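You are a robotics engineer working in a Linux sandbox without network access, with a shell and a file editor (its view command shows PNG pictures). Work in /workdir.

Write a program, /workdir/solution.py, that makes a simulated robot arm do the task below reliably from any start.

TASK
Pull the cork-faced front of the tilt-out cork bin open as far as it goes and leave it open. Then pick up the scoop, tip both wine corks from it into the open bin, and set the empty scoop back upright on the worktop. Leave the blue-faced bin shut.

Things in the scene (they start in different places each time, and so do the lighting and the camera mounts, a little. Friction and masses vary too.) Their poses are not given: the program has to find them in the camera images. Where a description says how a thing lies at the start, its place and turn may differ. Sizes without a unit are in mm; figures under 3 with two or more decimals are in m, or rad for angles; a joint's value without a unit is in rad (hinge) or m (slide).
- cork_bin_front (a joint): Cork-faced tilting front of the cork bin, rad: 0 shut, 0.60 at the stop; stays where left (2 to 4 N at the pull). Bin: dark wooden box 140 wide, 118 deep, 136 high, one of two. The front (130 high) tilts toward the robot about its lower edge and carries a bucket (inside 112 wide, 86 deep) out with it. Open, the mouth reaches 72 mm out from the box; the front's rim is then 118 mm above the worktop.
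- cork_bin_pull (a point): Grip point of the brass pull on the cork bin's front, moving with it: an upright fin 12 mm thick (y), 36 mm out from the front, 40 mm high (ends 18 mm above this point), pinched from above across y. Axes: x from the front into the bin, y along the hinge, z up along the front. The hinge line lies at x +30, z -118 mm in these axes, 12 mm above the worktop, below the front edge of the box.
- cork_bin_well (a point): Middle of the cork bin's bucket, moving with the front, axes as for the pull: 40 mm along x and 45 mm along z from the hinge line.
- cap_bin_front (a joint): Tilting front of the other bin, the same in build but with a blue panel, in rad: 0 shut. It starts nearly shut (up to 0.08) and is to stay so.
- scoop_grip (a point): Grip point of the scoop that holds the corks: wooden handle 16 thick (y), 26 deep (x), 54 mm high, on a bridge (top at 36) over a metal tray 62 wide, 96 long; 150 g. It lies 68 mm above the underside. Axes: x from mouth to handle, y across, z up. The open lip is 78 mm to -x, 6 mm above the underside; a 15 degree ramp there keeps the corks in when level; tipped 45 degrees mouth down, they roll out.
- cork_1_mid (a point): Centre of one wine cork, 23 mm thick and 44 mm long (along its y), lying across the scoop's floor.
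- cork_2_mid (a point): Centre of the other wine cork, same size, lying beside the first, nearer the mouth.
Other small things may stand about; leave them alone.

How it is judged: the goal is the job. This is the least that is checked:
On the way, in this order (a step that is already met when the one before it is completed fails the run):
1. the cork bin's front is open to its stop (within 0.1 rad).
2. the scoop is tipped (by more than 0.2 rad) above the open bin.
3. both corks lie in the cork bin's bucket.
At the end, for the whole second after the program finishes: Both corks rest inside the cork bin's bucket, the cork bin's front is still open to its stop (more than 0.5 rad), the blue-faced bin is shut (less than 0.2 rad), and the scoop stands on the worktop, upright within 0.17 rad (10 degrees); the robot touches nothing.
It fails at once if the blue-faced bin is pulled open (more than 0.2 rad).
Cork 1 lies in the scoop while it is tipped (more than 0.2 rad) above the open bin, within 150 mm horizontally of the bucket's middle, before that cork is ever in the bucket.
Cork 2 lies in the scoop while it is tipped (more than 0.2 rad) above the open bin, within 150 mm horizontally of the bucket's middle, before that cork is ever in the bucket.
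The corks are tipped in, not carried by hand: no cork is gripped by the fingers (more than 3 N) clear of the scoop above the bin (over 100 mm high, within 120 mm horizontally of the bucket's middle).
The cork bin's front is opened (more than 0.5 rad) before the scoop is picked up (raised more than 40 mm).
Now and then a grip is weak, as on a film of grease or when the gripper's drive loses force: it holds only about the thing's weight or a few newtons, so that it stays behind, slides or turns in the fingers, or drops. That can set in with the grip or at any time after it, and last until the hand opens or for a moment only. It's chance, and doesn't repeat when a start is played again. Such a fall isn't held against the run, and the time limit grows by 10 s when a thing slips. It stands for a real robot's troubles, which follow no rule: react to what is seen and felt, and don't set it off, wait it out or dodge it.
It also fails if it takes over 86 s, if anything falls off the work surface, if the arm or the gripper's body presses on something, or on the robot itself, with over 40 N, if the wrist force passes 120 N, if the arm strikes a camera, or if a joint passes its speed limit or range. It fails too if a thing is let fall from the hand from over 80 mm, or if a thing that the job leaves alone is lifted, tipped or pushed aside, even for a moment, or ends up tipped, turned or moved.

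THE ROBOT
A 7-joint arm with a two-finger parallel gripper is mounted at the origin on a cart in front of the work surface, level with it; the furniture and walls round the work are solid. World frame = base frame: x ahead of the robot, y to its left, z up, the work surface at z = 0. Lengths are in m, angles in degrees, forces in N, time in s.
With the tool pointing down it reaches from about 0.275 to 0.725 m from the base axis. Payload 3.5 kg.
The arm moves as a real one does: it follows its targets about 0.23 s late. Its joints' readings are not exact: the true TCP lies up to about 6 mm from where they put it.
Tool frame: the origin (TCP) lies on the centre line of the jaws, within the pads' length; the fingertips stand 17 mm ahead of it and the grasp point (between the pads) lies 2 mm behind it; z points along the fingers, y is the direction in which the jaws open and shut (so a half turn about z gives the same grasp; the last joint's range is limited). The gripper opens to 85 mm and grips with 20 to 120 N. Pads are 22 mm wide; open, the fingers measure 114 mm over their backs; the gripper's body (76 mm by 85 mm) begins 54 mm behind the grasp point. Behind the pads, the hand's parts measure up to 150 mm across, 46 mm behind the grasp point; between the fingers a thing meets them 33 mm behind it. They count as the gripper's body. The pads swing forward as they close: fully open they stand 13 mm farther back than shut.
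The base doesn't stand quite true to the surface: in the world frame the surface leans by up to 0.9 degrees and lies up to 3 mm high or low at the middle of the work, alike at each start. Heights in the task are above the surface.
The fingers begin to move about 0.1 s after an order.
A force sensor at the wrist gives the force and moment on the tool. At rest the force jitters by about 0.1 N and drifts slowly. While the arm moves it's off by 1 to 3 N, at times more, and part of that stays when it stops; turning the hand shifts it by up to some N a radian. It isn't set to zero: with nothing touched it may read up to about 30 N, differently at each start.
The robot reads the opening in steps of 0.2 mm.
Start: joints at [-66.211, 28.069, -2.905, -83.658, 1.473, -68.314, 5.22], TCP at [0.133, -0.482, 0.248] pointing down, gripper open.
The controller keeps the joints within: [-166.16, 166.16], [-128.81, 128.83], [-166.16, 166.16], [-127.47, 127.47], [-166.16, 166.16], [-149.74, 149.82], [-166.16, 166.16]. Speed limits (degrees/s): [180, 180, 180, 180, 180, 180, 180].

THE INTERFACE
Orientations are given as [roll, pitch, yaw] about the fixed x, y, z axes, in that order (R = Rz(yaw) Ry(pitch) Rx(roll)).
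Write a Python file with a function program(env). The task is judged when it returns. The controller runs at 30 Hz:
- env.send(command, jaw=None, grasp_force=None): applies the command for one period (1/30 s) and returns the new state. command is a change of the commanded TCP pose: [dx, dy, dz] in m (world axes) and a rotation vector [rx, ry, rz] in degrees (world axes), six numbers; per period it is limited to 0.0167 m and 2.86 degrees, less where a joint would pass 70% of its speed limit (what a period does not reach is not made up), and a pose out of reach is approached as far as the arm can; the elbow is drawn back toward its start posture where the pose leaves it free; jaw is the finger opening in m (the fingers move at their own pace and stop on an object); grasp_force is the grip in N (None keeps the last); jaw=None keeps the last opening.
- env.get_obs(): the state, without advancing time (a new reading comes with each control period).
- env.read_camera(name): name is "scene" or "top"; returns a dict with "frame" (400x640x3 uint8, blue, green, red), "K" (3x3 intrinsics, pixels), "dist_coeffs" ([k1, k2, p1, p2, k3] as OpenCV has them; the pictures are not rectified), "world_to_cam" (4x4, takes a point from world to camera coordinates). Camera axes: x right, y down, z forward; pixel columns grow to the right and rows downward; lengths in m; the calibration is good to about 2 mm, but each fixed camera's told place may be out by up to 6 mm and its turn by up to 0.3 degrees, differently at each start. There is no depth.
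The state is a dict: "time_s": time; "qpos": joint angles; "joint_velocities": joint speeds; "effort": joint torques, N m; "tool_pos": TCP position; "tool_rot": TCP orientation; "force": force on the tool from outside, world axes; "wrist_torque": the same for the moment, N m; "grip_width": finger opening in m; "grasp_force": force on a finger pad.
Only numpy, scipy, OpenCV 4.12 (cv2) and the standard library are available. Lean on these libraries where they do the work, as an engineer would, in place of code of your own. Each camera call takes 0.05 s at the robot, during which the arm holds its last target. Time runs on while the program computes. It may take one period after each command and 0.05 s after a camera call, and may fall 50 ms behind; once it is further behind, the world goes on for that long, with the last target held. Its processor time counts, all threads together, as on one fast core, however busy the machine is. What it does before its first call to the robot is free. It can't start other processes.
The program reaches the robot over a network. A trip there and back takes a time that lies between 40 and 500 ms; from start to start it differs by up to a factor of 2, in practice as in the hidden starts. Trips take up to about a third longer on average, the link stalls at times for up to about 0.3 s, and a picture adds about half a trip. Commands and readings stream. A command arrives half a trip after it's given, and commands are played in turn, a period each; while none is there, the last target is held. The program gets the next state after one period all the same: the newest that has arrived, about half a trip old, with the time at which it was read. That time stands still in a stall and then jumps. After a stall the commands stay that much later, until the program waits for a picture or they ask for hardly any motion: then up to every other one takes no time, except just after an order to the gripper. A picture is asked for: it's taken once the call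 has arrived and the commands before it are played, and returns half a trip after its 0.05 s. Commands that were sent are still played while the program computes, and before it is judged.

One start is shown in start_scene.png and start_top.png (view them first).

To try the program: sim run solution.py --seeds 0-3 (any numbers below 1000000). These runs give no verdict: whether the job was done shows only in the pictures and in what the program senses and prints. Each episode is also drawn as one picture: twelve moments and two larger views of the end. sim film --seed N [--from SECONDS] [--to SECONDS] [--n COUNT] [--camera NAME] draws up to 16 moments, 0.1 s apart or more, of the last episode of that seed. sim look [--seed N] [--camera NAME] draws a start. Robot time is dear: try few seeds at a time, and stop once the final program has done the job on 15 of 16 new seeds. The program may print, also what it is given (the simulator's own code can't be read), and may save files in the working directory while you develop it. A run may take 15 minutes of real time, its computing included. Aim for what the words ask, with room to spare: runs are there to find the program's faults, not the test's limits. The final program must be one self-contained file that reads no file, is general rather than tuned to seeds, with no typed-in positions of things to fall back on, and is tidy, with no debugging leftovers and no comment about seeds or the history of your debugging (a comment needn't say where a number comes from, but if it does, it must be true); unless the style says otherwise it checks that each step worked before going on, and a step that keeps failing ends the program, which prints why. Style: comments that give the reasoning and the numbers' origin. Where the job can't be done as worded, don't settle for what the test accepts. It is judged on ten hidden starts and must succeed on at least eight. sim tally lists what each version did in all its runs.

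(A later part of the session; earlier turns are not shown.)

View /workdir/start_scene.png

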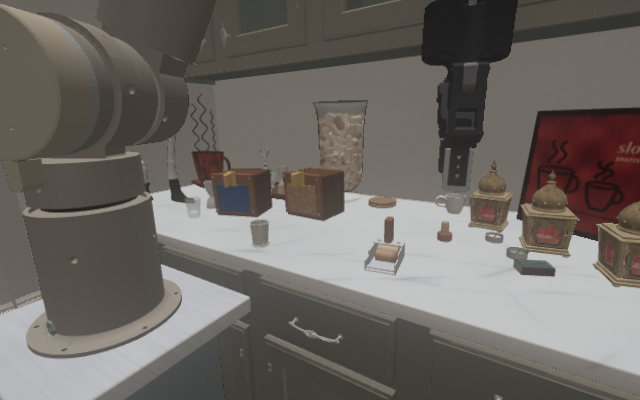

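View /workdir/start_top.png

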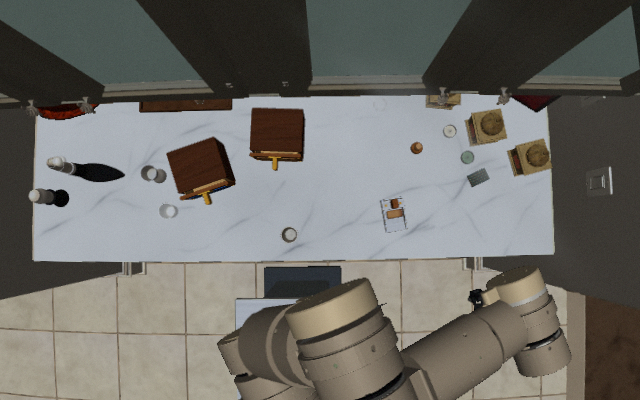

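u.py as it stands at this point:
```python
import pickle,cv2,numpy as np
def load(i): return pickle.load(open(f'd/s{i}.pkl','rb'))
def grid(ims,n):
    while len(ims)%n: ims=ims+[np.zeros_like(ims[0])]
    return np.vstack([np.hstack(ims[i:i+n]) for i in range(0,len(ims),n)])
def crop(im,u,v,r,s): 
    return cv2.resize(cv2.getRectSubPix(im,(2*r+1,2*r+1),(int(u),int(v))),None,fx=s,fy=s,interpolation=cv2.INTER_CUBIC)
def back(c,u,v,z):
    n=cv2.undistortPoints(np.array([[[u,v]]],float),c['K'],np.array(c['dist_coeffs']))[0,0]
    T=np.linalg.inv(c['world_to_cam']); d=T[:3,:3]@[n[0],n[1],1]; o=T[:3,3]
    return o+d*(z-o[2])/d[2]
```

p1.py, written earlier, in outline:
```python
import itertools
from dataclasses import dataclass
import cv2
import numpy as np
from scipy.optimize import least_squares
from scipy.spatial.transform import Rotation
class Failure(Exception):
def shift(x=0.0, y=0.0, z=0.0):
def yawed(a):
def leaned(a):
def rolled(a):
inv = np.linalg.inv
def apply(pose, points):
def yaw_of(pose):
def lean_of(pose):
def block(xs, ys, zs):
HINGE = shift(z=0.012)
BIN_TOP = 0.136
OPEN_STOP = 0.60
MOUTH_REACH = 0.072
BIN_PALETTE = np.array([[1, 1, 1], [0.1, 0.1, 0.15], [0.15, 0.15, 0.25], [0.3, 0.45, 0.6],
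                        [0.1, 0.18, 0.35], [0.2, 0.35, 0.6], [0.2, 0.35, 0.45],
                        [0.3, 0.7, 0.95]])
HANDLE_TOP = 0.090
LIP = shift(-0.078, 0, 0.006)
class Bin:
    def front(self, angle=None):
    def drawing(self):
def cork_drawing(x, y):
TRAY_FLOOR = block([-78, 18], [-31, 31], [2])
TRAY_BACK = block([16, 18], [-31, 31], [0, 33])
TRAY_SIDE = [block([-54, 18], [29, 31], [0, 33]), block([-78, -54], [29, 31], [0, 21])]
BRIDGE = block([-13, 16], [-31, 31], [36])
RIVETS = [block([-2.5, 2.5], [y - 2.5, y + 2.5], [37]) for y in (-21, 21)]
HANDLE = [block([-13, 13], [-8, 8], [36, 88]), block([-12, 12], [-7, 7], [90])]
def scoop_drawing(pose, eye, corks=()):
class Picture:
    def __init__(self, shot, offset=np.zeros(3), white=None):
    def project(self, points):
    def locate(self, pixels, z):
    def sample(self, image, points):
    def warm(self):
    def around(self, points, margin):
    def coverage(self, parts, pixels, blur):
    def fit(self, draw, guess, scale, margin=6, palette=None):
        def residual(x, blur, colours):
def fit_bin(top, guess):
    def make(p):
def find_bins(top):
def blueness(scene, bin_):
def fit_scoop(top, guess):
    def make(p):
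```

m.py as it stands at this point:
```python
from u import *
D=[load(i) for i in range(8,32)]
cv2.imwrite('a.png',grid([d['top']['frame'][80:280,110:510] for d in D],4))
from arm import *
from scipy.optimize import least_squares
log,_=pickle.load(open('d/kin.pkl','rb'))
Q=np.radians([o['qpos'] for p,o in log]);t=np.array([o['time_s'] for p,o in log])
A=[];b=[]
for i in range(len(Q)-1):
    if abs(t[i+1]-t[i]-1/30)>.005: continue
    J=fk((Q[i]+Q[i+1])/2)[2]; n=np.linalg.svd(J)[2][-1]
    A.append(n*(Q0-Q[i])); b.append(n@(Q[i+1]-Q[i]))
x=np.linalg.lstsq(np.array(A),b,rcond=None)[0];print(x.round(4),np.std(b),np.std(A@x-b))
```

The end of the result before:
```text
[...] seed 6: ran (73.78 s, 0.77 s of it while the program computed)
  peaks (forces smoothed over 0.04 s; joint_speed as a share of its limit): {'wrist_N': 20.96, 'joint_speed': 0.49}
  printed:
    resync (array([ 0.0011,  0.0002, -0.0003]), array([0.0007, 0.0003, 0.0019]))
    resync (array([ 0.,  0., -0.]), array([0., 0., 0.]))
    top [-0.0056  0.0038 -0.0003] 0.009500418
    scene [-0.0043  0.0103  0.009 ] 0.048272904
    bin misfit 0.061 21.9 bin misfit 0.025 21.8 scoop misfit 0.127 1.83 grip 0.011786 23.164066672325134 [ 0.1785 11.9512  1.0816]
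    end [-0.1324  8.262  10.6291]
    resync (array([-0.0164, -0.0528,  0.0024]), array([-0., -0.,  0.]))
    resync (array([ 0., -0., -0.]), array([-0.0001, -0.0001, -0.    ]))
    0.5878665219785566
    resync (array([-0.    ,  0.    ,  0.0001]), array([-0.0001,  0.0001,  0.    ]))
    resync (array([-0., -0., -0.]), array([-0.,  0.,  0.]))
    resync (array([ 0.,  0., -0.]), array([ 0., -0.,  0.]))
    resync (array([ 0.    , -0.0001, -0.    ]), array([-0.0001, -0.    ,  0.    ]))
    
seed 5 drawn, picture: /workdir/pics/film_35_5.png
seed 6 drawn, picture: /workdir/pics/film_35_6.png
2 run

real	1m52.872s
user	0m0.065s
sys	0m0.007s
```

```bash
cd /workdir; cat > sh.py <<'E'
import sys
from u import *
from p1 import *
ims=[]
for s in sys.argv[1:]:
    log,shots=pickle.load(open(f'd/r{s}.pkl','rb'))
    for n,d,o in shots[2:]:
        if n!='scene': continue
        p=o['tool_pos']-[0,0,.04]
        if p[0]<.2: continue
        im=crop(d['frame'],*Picture(d).project(p),49,3.2); cv2.putText(im,f"{s} {o['time_s']:.1f}",(3,15),0,.5,(0,255,0)); ims.append(im)
cv2.imwrite('a.png',grid(ims,5))
E
python3 sh.py 5 6; cat > m.py <<'E'
from u import *
np.set_printoptions(precision=3,suppress=True,linewidth=200)
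log,shots=pickle.load(open('d/r6.pkl','rb'))
for c,k,o in log[::15]: print(round(o['time_s'],1),o['tool_pos'],o['qpos'].round().astype(int),abs(o['joint_velocities']).max().round(1),(o['force']-log[0][2]['force']).round(1),o['wrist_torque'].round(2),round(o['grip_width']*1e3,1),round(o['grasp_force']))
E
python3 m.py
```

View /workdir/a.png

View /workdir/pics/film_35_6.png

```text
0.4 [ 0.134 -0.482  0.248] [-66  28  -3 -84   2 -68   5] 0.2 [0. 0. 0.] [ 0.75  0.37 -0.66] 85.3 0
0.9 [ 0.139 -0.48   0.248] [-66  27  -3 -85   2 -67   4] 10.4 [-0.7  0.1 -0.4] [ 0.75  0.44 -0.67] 41.3 0
1.4 [ 0.204 -0.448  0.241] [-61  22  -1 -93   5 -58  -5] 29.5 [-1.   0.3 -0.3] [ 0.87  0.55 -0.74] 0.0 0
1.9 [ 0.31  -0.398  0.229] [ -57   18    4 -103   13  -44  -25] 47.6 [-2.2  0.1 -1.2] [ 0.97  0.77 -0.73] 0.0 0
2.4 [ 0.412 -0.348  0.22 ] [ -56   18   12 -107   25  -35  -50] 46.7 [-2.6 -0.9 -1.4] [ 0.91  0.92 -0.53] 0.0 0
2.9 [ 0.464 -0.321  0.212] [ -55   20   15 -106   32  -32  -65] 11.6 [-3.3 -1.2 -1.5] [ 0.81  1.   -0.4 ] 0.0 0
3.4 [ 0.469 -0.32   0.21 ] [ -54   21   13 -105   34  -33  -68] 4.8 [-2.9 -1.4 -1.3] [ 0.8   0.98 -0.39] 0.0 0
3.9 [ 0.469 -0.32   0.21 ] [ -52   22   11 -104   35  -33  -69] 4.0 [-2.8 -1.5 -1.4] [ 0.79  0.99 -0.39] 0.0 0
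4.4 [ 0.469 -0.32   0.21 ] [ -51   22    9 -103   36  -34  -70] 3.2 [-2.9 -1.3 -1.4] [ 0.8   0.99 -0.37] 0.0 0
4.9 [ 0.47 -0.32  0.21] [ -50   23    8 -103   37  -34  -70] 2.6 [-3.1 -1.5 -1.3] [ 0.81  0.99 -0.39] 0.0 0
5.4 [ 0.47 -0.32  0.21] [ -49   23    7 -102   37  -35  -71] 2.0 [-3.3 -1.4 -1.4] [ 0.8   1.   -0.39] 0.0 0
5.9 [ 0.47 -0.32  0.21] [ -48   23    6 -102   38  -35  -71] 1.8 [-3.1 -1.4 -1.3] [ 0.79  0.99 -0.38] 0.0 0
6.4 [ 0.47 -0.32  0.21] [ -48   23    5 -101   38  -35  -71] 1.4 [-3.2 -1.4 -1.3] [ 0.81  0.99 -0.39] 0.0 0
6.9 [ 0.47 -0.32  0.21] [ -47   24    4 -101   39  -35  -72] 1.2 [-3.1 -1.4 -1.2] [ 0.8   0.99 -0.4 ] 0.0 0
8.5 [ 0.47  -0.319  0.21 ] [ -47   24    4 -101   39  -36  -72] 4.0 [-3.2 -1.6 -1. ] [ 0.78  0.98 -0.4 ] 20.8 0
9.0 [ 0.465 -0.258  0.207] [ -35   21   -1 -106   34  -32  -60] 47.9 [-2.8 -1.9 -0.8] [ 0.77  0.94 -0.47] 40.0 0
9.5 [ 0.452 -0.115  0.203] [   0   18  -13 -112   17  -30  -24] 84.2 [-3.9 -1.4 -0.4] [ 0.75  0.81 -0.59] 40.0 0
10.0 [0.434 0.049 0.197] [  30   23  -18 -108    7  -40   10] 49.7 [-3.9 -1.4 -0. ] [ 0.69  0.66 -0.76] 40.0 0
10.5 [0.42  0.177 0.192] [ 40  29 -13 -97   6 -53  27] 19.6 [-3.4 -0.1 -0.5] [ 0.67  0.51 -0.86] 40.0 0
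11.0 [0.416 0.216 0.187] [ 41  31 -10 -93   6 -57  31] 6.4 [-4.5 -1.1  0.9] [ 0.62  0.48 -0.9 ] 40.0 0
11.5 [0.416 0.216 0.148] [ 40  34  -9 -95   6 -51  31] 11.7 [-4.1 -0.9  0.4] [ 0.61  0.46 -0.91] 40.0 0
12.0 [0.416 0.217 0.131] [ 40  35  -8 -97   7 -49  31] 0.8 [-4.4 -1.   0.2] [ 0.62  0.47 -0.91] 40.0 0
13.0 [0.416 0.217 0.13 ] [ 40  35  -8 -97   6 -49  31] 0.4 [-4.2 -1.2 -0. ] [ 0.59  0.47 -0.93] 24.2 0
13.5 [0.416 0.221 0.13 ] [ 40  35  -8 -97   6 -48  32] 0.5 [-4.4 10.7  1.5] [ 2.95  0.61 -1.22] 11.8 23
14.5 [0.416 0.221 0.131] [ 40  35  -7 -97   6 -48  32] 0.2 [-4.2 10.8  1.3] [ 3.    0.57 -1.25] 11.8 23
15.0 [0.416 0.221 0.13 ] [ 40  35  -7 -97   6 -48  32] 3.1 [-3.1  9.6  6. ] [ 2.62  0.39 -1.22] 11.8 24
15.5 [0.41  0.221 0.129] [  42   34   -9 -100    6  -45   33] 8.3 [1.  8.8 4.4] [ 2.38 -0.93 -1.15] 11.8 23
16.0 [0.398 0.222 0.123] [  46   33  -11 -104    5  -40   35] 11.7 [0.4 8.8 5.3] [ 2.33 -0.77 -1.03] 11.8 24
16.5 [0.384 0.223 0.116] [  51   33  -14 -109    5  -33   38] 13.8 [ 5.   7.1 -3. ] [ 1.92 -1.37 -0.92] 11.8 23
17.0 [0.372 0.224 0.107] [  57   34  -17 -113    5  -27   41] 12.6 [0.2 6.7 4.3] [ 1.9  -0.77 -0.86] 11.8 25
17.5 [0.363 0.224 0.099] [  61   35  -19 -115    6  -22   43] 6.9 [-2.1  6.6  6.5] [ 1.75 -0.38 -0.8 ] 11.8 26
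18.0 [0.356 0.225 0.092] [  64   37  -21 -117    7  -19   44] 3.1 [-3.6  6.7  7. ] [ 1.88 -0.17 -0.75] 11.8 26
18.5 [0.355 0.225 0.09 ] [  64   37  -21 -117    7  -18   44] 0.9 [-5.2  7.4 14.8] [ 1.92 -0.15 -0.71] 11.8 26
19.6 [0.352 0.222 0.088] [  65   37  -21 -117    8  -18   43] 1.4 [-3.9 -0.6 -0.1] [ 0.78  0.71 -0.72] 32.5 0
20.1 [0.351 0.219 0.087] [  65   38  -22 -117    9  -18   43] 0.8 [-3.7 -0.9 -0.4] [ 0.74  0.7  -0.74] 35.0 0
20.6 [0.351 0.219 0.087] [  65   38  -22 -117    9  -19   42] 3.0 [-3.4 -0.9 -0.3] [ 0.73  0.68 -0.73] 35.0 0
21.1 [0.331 0.221 0.117] [  71   34  -26 -118    8  -23   45] 11.5 [-3.5 -1.2  0.1] [ 0.73  0.69 -0.72] 35.0 0
21.6 [0.325 0.219 0.172] [  75   28  -30 -114    5  -33   47] 29.9 [-3.8 -1.5 -0.1] [ 0.74  0.68 -0.74] 35.0 0
22.1 [0.337 0.204 0.201] [  73   24  -31 -112    4  -38   46] 25.1 [-4.4 -0.4 -0.7] [ 0.78  0.71 -0.75] 35.0 0
22.6 [0.388 0.089 0.21 ] [  48   21  -27 -110    6  -42   27] 79.2 [-3.2  0.1 -1. ] [ 0.82  0.63 -0.8 ] 35.0 0
23.1 [ 0.368 -0.145  0.221] [   5   21  -24 -105   12  -49   -9] 79.0 [-2.9 -1.3 -0.7] [ 0.72  0.52 -0.89] 35.0 0
23.6 [ 0.228 -0.302  0.234] [ -27   21  -25 -102   13  -57  -34] 42.2 [-3.3 -0.7  0.6] [ 0.67  0.55 -0.94] 35.0 0
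24.1 [ 0.161 -0.393  0.243] [-45  26 -22 -92  11 -63 -42] 28.4 [-2.5 -0.9 -0.2] [ 0.64  0.49 -0.96] 35.0 0
24.6 [ 0.151 -0.427  0.245] [-51  29 -18 -87  10 -66 -43] 4.6 [-2.7 -0.1 -0.2] [ 0.67  0.46 -0.97] 35.0 0
25.1 [ 0.151 -0.429  0.246] [-52  28 -16 -88   8 -66 -42] 3.4 [-2.6  0.1  0.2] [ 0.67  0.45 -0.95] 35.0 0
25.6 [ 0.151 -0.429  0.246] [-53  27 -15 -88   7 -65 -41] 2.9 [-2.8 -0.   0.2] [ 0.68  0.47 -0.97] 35.0 0
26.1 [ 0.145 -0.45   0.248] [-57  28 -12 -86   6 -67 -42] 24.0 [-2.8 -0.5  0. ] [ 0.69  0.45 -0.98] 35.0 0
26.6 [ 0.135 -0.481  0.248] [-62  31 -10 -81   5 -69 -43] 2.7 [-2.7  0.1  0. ] [ 0.68  0.46 -0.96] 35.0 0
27.1 [ 0.134 -0.482  0.248] [-63  30  -8 -81   5 -69 -43] 2.1 [-2.8 -0.1  0.1] [ 0.67  0.46 -0.97] 35.0 0
27.6 [ 0.134 -0.482  0.248] [-63  30  -8 -82   4 -69 -43] 1.7 [-2.8 -0.1  0.2] [ 0.68  0.47 -0.97] 35.0 0
28.1 [ 0.134 -0.482  0.248] [-64  29  -7 -82   4 -69 -42] 1.4 [-2.8  0.1  0.3] [ 0.67  0.46 -0.97] 35.0 0
28.6 [ 0.134 -0.482  0.248] [-64  29  -6 -82   3 -68 -42] 1.1 [-2.8 -0.   0.2] [ 0.67  0.47 -0.96] 35.0 0
29.6 [ 0.134 -0.482  0.248] [-65  29  -5 -83   3 -68 -42] 0.1 [-2.9 -0.1 -0. ] [ 0.68  0.46 -0.95] 35.0 0
30.1 [ 0.156 -0.479  0.245] [-64  29  -4 -83   3 -68 -42] 7.3 [-3.4 -0.2 -0.4] [ 0.68  0.53 -0.96] 45.0 0
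30.6 [ 0.273 -0.459  0.232] [-60  29   2 -84   8 -63 -46] 16.8 [-4.3 -0.7 -0.4] [ 0.75  0.66 -0.82] 45.0 0
31.1 [ 0.432 -0.433  0.212] [-56  34  12 -79  11 -58 -54] 19.4 [-3.4 -1.9 -1.8] [ 0.73  0.78 -0.6 ] 45.0 0
31.6 [ 0.558 -0.411  0.196] [-54  41  20 -69  11 -57 -60] 16.5 [-4.2 -1.8 -1.7] [ 0.69  0.85 -0.36] 45.0 0
32.1 [ 0.589 -0.408  0.186] [-53  44  21 -66  11 -56 -63] 8.2 [-3.3 -1.6 -0.2] [ 0.63  0.86 -0.31] 45.0 0
32.6 [ 0.588 -0.408  0.123] [-53  49  20 -69  12 -50 -66] 14.1 [-3.9 -1.4 -0.9] [ 0.63  0.91 -0.28] 45.0 0
33.1 [ 0.588 -0.407  0.069] [-53  53  20 -70  13 -45 -68] 3.8 [-3.8 -1.6 -1.2] [ 0.63  0.92 -0.29] 45.0 0
34.1 [ 0.588 -0.408  0.064] [-52  53  19 -70  13 -45 -69] 0.4 [-3.8 -1.7 -0.9] [ 0.63  0.91 -0.3 ] 35.5 0
34.6 [ 0.588 -0.408  0.064] [-52  54  19 -69  13 -45 -69] 0.7 [-3.4 -2.  -0.5] [ 0.48  0.78 -0.3 ] 15.1 78
35.6 [ 0.588 -0.408  0.064] [-52  54  19 -69  14 -45 -69] 0.6 [-3.2 -2.4  0.9] [ 0.42  0.58 -0.33] 15.1 78
36.1 [ 0.588 -0.408  0.09 ] [-52  51  19 -69  14 -47 -68] 3.9 [-4.3 -1.5 -2.6] [ 0.61  1.   -0.29] 15.1 78
37.0 [ 0.588 -0.408  0.094] [-52  51  18 -68  14 -48 -68] 1.1 [-3.8 -1.9 -3.3] [ 0.59  1.04 -0.29] 15.1 78
37.5 [ 0.588 -0.407  0.13 ] [-52  48  18 -67  14 -51 -67] 13.0 [-4.1 -1.7 -3.6] [ 0.59  1.04 -0.29] 15.1 78
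38.0 [ 0.588 -0.408  0.201] [-51  44  18 -63  13 -59 -63] 15.1 [-4.1 -1.4 -2.7] [ 0.62  1.   -0.28] 15.1 78
38.5 [ 0.588 -0.407  0.237] [-51  42  19 -61  13 -63 -61] 1.9 [-4.  -1.5 -2.9] [ 0.6   1.02 -0.29] 15.1 78
39.5 [ 0.588 -0.408  0.24 ] [-51  42  19 -61  13 -64 -61] 2.2 [-3.7 -1.9 -2.9] [ 0.59  1.02 -0.32] 15.1 78
40.0 [ 0.582 -0.384  0.239] [-51  40  18 -65  14 -62 -63] 12.8 [-3.5 -2.2 -3. ] [ 0.56  1.03 -0.28] 15.1 78
40.5 [ 0.57  -0.329  0.24 ] [-49  35  17 -73  17 -60 -68] 18.4 [-3.8 -2.9 -3.2] [ 0.5   1.01 -0.21] 15.1 78
41.0 [ 0.551 -0.25   0.24 ] [-45  30  16 -82  21 -58 -74] 19.5 [-3.2 -2.6 -2.7] [ 0.42  0.96 -0.11] 15.1 78
41.5 [ 0.529 -0.156  0.241] [-38  24  15 -91  25 -56 -80] 17.4 [-4.4 -3.3 -3.8] [ 0.35  0.89 -0.01] 15.1 78
42.0 [ 0.505 -0.052  0.24 ] [-29  19  14 -99  27 -54 -83] 20.6 [-4.4 -4.2 -3.4] [0.27 0.83 0.11] 15.1 78
42.5 [0.48  0.051 0.241] [ -18   16   14 -104   29  -52  -83] 23.3 [-4.3 -4.1 -3.2] [0.22 0.74 0.22] 15.1 78
43.0 [0.458 0.147 0.241] [  -7   14   15 -106   29  -51  -81] 22.5 [-4.2 -4.1 -2.6] [0.18 0.65 0.3 ] 15.1 78
43.5 [0.437 0.228 0.241] [   4   15   15 -105   28  -50  -78] 18.4 [-4.  -4.9 -3.2] [0.15 0.56 0.37] 15.1 78
44.0 [0.426 0.279 0.239] [  10   17   15 -103   27  -49  -76] 7.5 [-3.9 -5.5 -3.2] [0.09 0.5  0.41] 15.1 78
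44.5 [0.419 0.31  0.239] [  15   18   14 -100   27  -50  -75] 7.5 [-3.8 -4.6 -3.2] [0.15 0.45 0.44] 15.1 78
45.0 [0.417 0.315 0.239] [ 18  19  11 -99  28 -50 -75] 4.6 [-3.7 -5.2 -3. ] [0.14 0.46 0.46] 15.1 78
45.5 [0.417 0.316 0.239] [ 19  20   9 -98  28 -51 -76] 3.7 [-3.4 -5.1 -3.1] [0.12 0.46 0.45] 15.1 78
46.0 [0.417 0.316 0.239] [ 20  20   8 -98  29 -51 -77] 3.0 [-3.6 -5.2 -2.9] [0.13 0.45 0.44] 15.1 78
46.5 [0.417 0.316 0.239] [ 21  21   6 -97  29 -51 -77] 2.3 [-3.5 -4.9 -3.3] [0.14 0.46 0.45] 15.1 78
47.0 [0.417 0.316 0.239] [ 22  21   5 -97  30 -51 -77] 1.8 [-3.5 -5.1 -3. ] [0.12 0.46 0.45] 15.1 78
47.5 [0.417 0.316 0.239] [ 23  21   4 -97  30 -52 -78] 1.6 [-3.4 -5.3 -3.1] [0.12 0.45 0.46] 15.1 78
48.0 [0.417 0.316 0.239] [ 23  21   4 -96  31 -52 -78] 1.3 [-3.5 -5.1 -3.1] [0.12 0.46 0.44] 15.1 78
49.1 [0.417 0.316 0.239] [ 24  22   3 -96  31 -52 -78] 0.1 [-3.5 -5.1 -3.1] [0.13 0.46 0.45] 15.1 78
49.6 [0.417 0.316 0.229] [ 24  23   3 -97  32 -51 -79] 7.7 [-4.  -5.1 -3.1] [0.13 0.48 0.45] 15.1 78
50.1 [0.417 0.315 0.214] [ 23  24   3 -98  33 -49 -82] 7.9 [-3.9 -4.8 -3.1] [0.12 0.46 0.46] 15.1 78
50.6 [0.417 0.31  0.22 ] [ 19  23   4 -99  39 -50 -90] 22.4 [-3.6 -5.  -3.3] [0.06 0.47 0.49] 15.1 78
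51.1 [0.417 0.3   0.231] [  10   23    5 -102   50  -53 -103] 30.9 [-3.6 -3.6 -3.6] [-0.09  0.48  0.58] 15.1 78
51.6 [0.417 0.285 0.24 ] [   0   26    6 -104   60  -60 -119] 28.6 [-3.7 -3.5 -3.8] [-0.21  0.48  0.7 ] 15.1 84
52.1 [0.417 0.269 0.247] [  -9   31    7 -106   67  -68 -132] 21.7 [-3.1 -2.7 -3.4] [-0.38  0.44  0.8 ] 15.1 85
52.6 [0.415 0.255 0.251] [ -16   37   10 -106   70  -74 -140] 13.3 [-3.4 -2.7 -3.1] [-0.5  0.4  0.9] 15.1 85
53.1 [0.414 0.246 0.252] [ -21   41   12 -106   71  -78 -145] 5.6 [-3.4 -2.4 -3.6] [-0.57  0.38  0.95] 15.1 85
53.6 [0.415 0.243 0.254] [ -22   42   13 -106   71  -79 -146] 1.5 [-3.7 -2.1 -3. ] [-0.6   0.36  0.95] 15.1 85
54.1 [0.414 0.243 0.253] [ -23   42   14 -107   70  -78 -146] 1.2 [-3.5 -2.2 -3.2] [-0.61  0.36  0.95] 15.1 85
55.1 [0.414 0.246 0.253] [ -22   40   14 -107   70  -77 -144] 16.1 [-4.  -2.7 -3.7] [-0.59  0.39  0.95] 15.1 85
55.6 [0.412 0.276 0.253] [  -8   27   10 -106   63  -65 -125] 59.9 [-3.8 -3.4 -3.4] [-0.31  0.43  0.74] 15.1 85
56.1 [0.411 0.306 0.244] [  14   20    7 -100   41  -53  -91] 59.3 [-4.1 -4.4 -3. ] [0.04 0.48 0.52] 15.1 85
56.6 [0.417 0.311 0.24 ] [ 22  21   4 -97  31 -52 -78] 5.3 [-3.2 -4.7 -2.5] [0.14 0.43 0.44] 15.1 85
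57.1 [0.435 0.242 0.239] [ 17  20   0 -99  33 -52 -82] 18.8 [-4.3 -5.3 -3.2] [0.19 0.54 0.4 ] 15.1 85
57.6 [0.466 0.111 0.24 ] [  4  20  -5 -99  35 -55 -88] 32.2 [-3.4 -4.2 -2. ] [0.22 0.67 0.29] 15.1 85
58.1 [ 0.504 -0.052  0.24 ] [-14  26  -7 -91  36 -59 -90] 34.5 [-3.2 -3.1 -2.9] [0.3  0.82 0.09] 15.1 85
58.6 [ 0.542 -0.215  0.239] [-29  34  -6 -77  34 -63 -84] 30.8 [-4.5 -3.1 -2.7] [ 0.41  0.92 -0.08] 15.1 85
59.1 [ 0.571 -0.343  0.237] [-39  42  -2 -62  30 -66 -74] 26.7 [-3.7 -2.3 -2.8] [ 0.52  0.98 -0.22] 15.1 85
59.6 [ 0.586 -0.404  0.238] [-43  46   3 -54  25 -67 -67] 7.2 [-3.9 -1.7 -3.1] [ 0.57  0.99 -0.3 ] 15.1 85
60.1 [ 0.588 -0.408  0.196] [-45  48   5 -57  24 -62 -69] 18.4 [-3.5 -1.4 -2. ] [ 0.59  1.01 -0.28] 15.1 85
60.6 [ 0.588 -0.407  0.115] [-46  52   8 -63  23 -53 -72] 12.9 [-3.8 -1.5 -3.4] [ 0.59  1.03 -0.3 ] 15.1 85
61.1 [ 0.588 -0.408  0.094] [-47  53  10 -64  22 -51 -73] 2.9 [-3.6 -1.8 -2.9] [ 0.6   1.01 -0.29] 15.1 85
61.6 [ 0.588 -0.408  0.094] [-48  53  11 -65  21 -50 -72] 2.7 [-3.8 -1.6 -2.9] [ 0.61  1.   -0.29] 15.1 85
62.1 [ 0.588 -0.408  0.094] [-48  53  12 -65  20 -50 -72] 2.0 [-3.9 -1.6 -2.8] [ 0.62  1.01 -0.28] 15.1 85
62.6 [ 0.588 -0.408  0.094] [-49  52  13 -66  19 -49 -71] 1.7 [-3.9 -1.5 -2.8] [ 0.61  1.02 -0.3 ] 15.1 85
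63.1 [ 0.588 -0.408  0.094] [-49  52  14 -66  18 -49 -71] 1.2 [-3.9 -1.4 -3. ] [ 0.61  1.02 -0.28] 15.1 85
63.6 [ 0.588 -0.408  0.094] [-50  52  14 -66  18 -49 -70] 1.2 [-3.8 -1.5 -2.9] [ 0.62  1.   -0.3 ] 15.1 85
64.5 [ 0.588 -0.408  0.094] [-50  52  15 -67  17 -49 -70] 1.7 [-3.9 -1.3 -2.9] [ 0.61  1.03 -0.3 ] 15.1 85
65.0 [ 0.588 -0.408  0.075] [-50  53  16 -67  17 -47 -71] 3.9 [-3.6 -2.  -2.8] [ 0.6   1.   -0.27] 15.1 85
65.5 [ 0.588 -0.408  0.065] [-50  54  16 -68  17 -46 -71] 0.6 [-3.9 -1.7 -2.9] [ 0.6   1.01 -0.29] 15.1 85
66.0 [ 0.588 -0.408  0.064] [-51  54  16 -68  16 -46 -71] 0.7 [-4.  -1.8 -1.1] [ 0.64  0.91 -0.29] 45.0 0
66.5 [ 0.588 -0.407  0.063] [-51  54  17 -68  16 -46 -71] 0.4 [-4.  -1.6 -1.3] [ 0.65  0.91 -0.29] 45.0 0
67.0 [ 0.587 -0.407  0.088] [-51  52  17 -68  16 -48 -70] 12.1 [-3.9 -1.9 -1.6] [ 0.66  0.92 -0.28] 45.0 0
67.5 [ 0.588 -0.409  0.168] [-51  46  17 -65  15 -56 -66] 14.3 [-3.6 -1.4 -1.7] [ 0.66  0.89 -0.31] 45.0 0
68.0 [ 0.575 -0.409  0.195] [-51  44  16 -65  15 -58 -64] 12.3 [-3.  -0.7 -1.5] [ 0.65  0.86 -0.32] 45.0 0
68.5 [ 0.47  -0.428  0.209] [-52  37   8 -74  15 -59 -58] 19.8 [-2.8 -0.7 -1.9] [ 0.74  0.83 -0.53] 45.0 0
69.0 [ 0.313 -0.454  0.229] [-55  31  -2 -80  12 -63 -51] 17.5 [-3.1 -0.3 -0.8] [ 0.75  0.69 -0.77] 45.0 0
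69.5 [ 0.177 -0.475  0.243] [-60  30  -8 -81   7 -67 -45] 9.2 [-3.2  0.4  0.2] [ 0.71  0.54 -0.94] 45.0 0
70.0 [ 0.135 -0.482  0.248] [-62  30  -9 -81   5 -69 -43] 2.4 [-3.   0.3  0.2] [ 0.67  0.48 -0.97] 45.0 0
70.5 [ 0.134 -0.481  0.248] [-63  30  -8 -82   4 -69 -43] 1.9 [-2.7  0.1  0.1] [ 0.68  0.47 -0.98] 45.0 0
71.0 [ 0.134 -0.482  0.248] [-63  30  -7 -82   4 -69 -42] 1.6 [-2.9  0.1  0.1] [ 0.67  0.46 -0.97] 45.0 0
71.5 [ 0.134 -0.482  0.248] [-64  29  -6 -82   3 -69 -42] 1.4 [-2.9  0.2  0.2] [ 0.69  0.46 -0.96] 45.0 0
```

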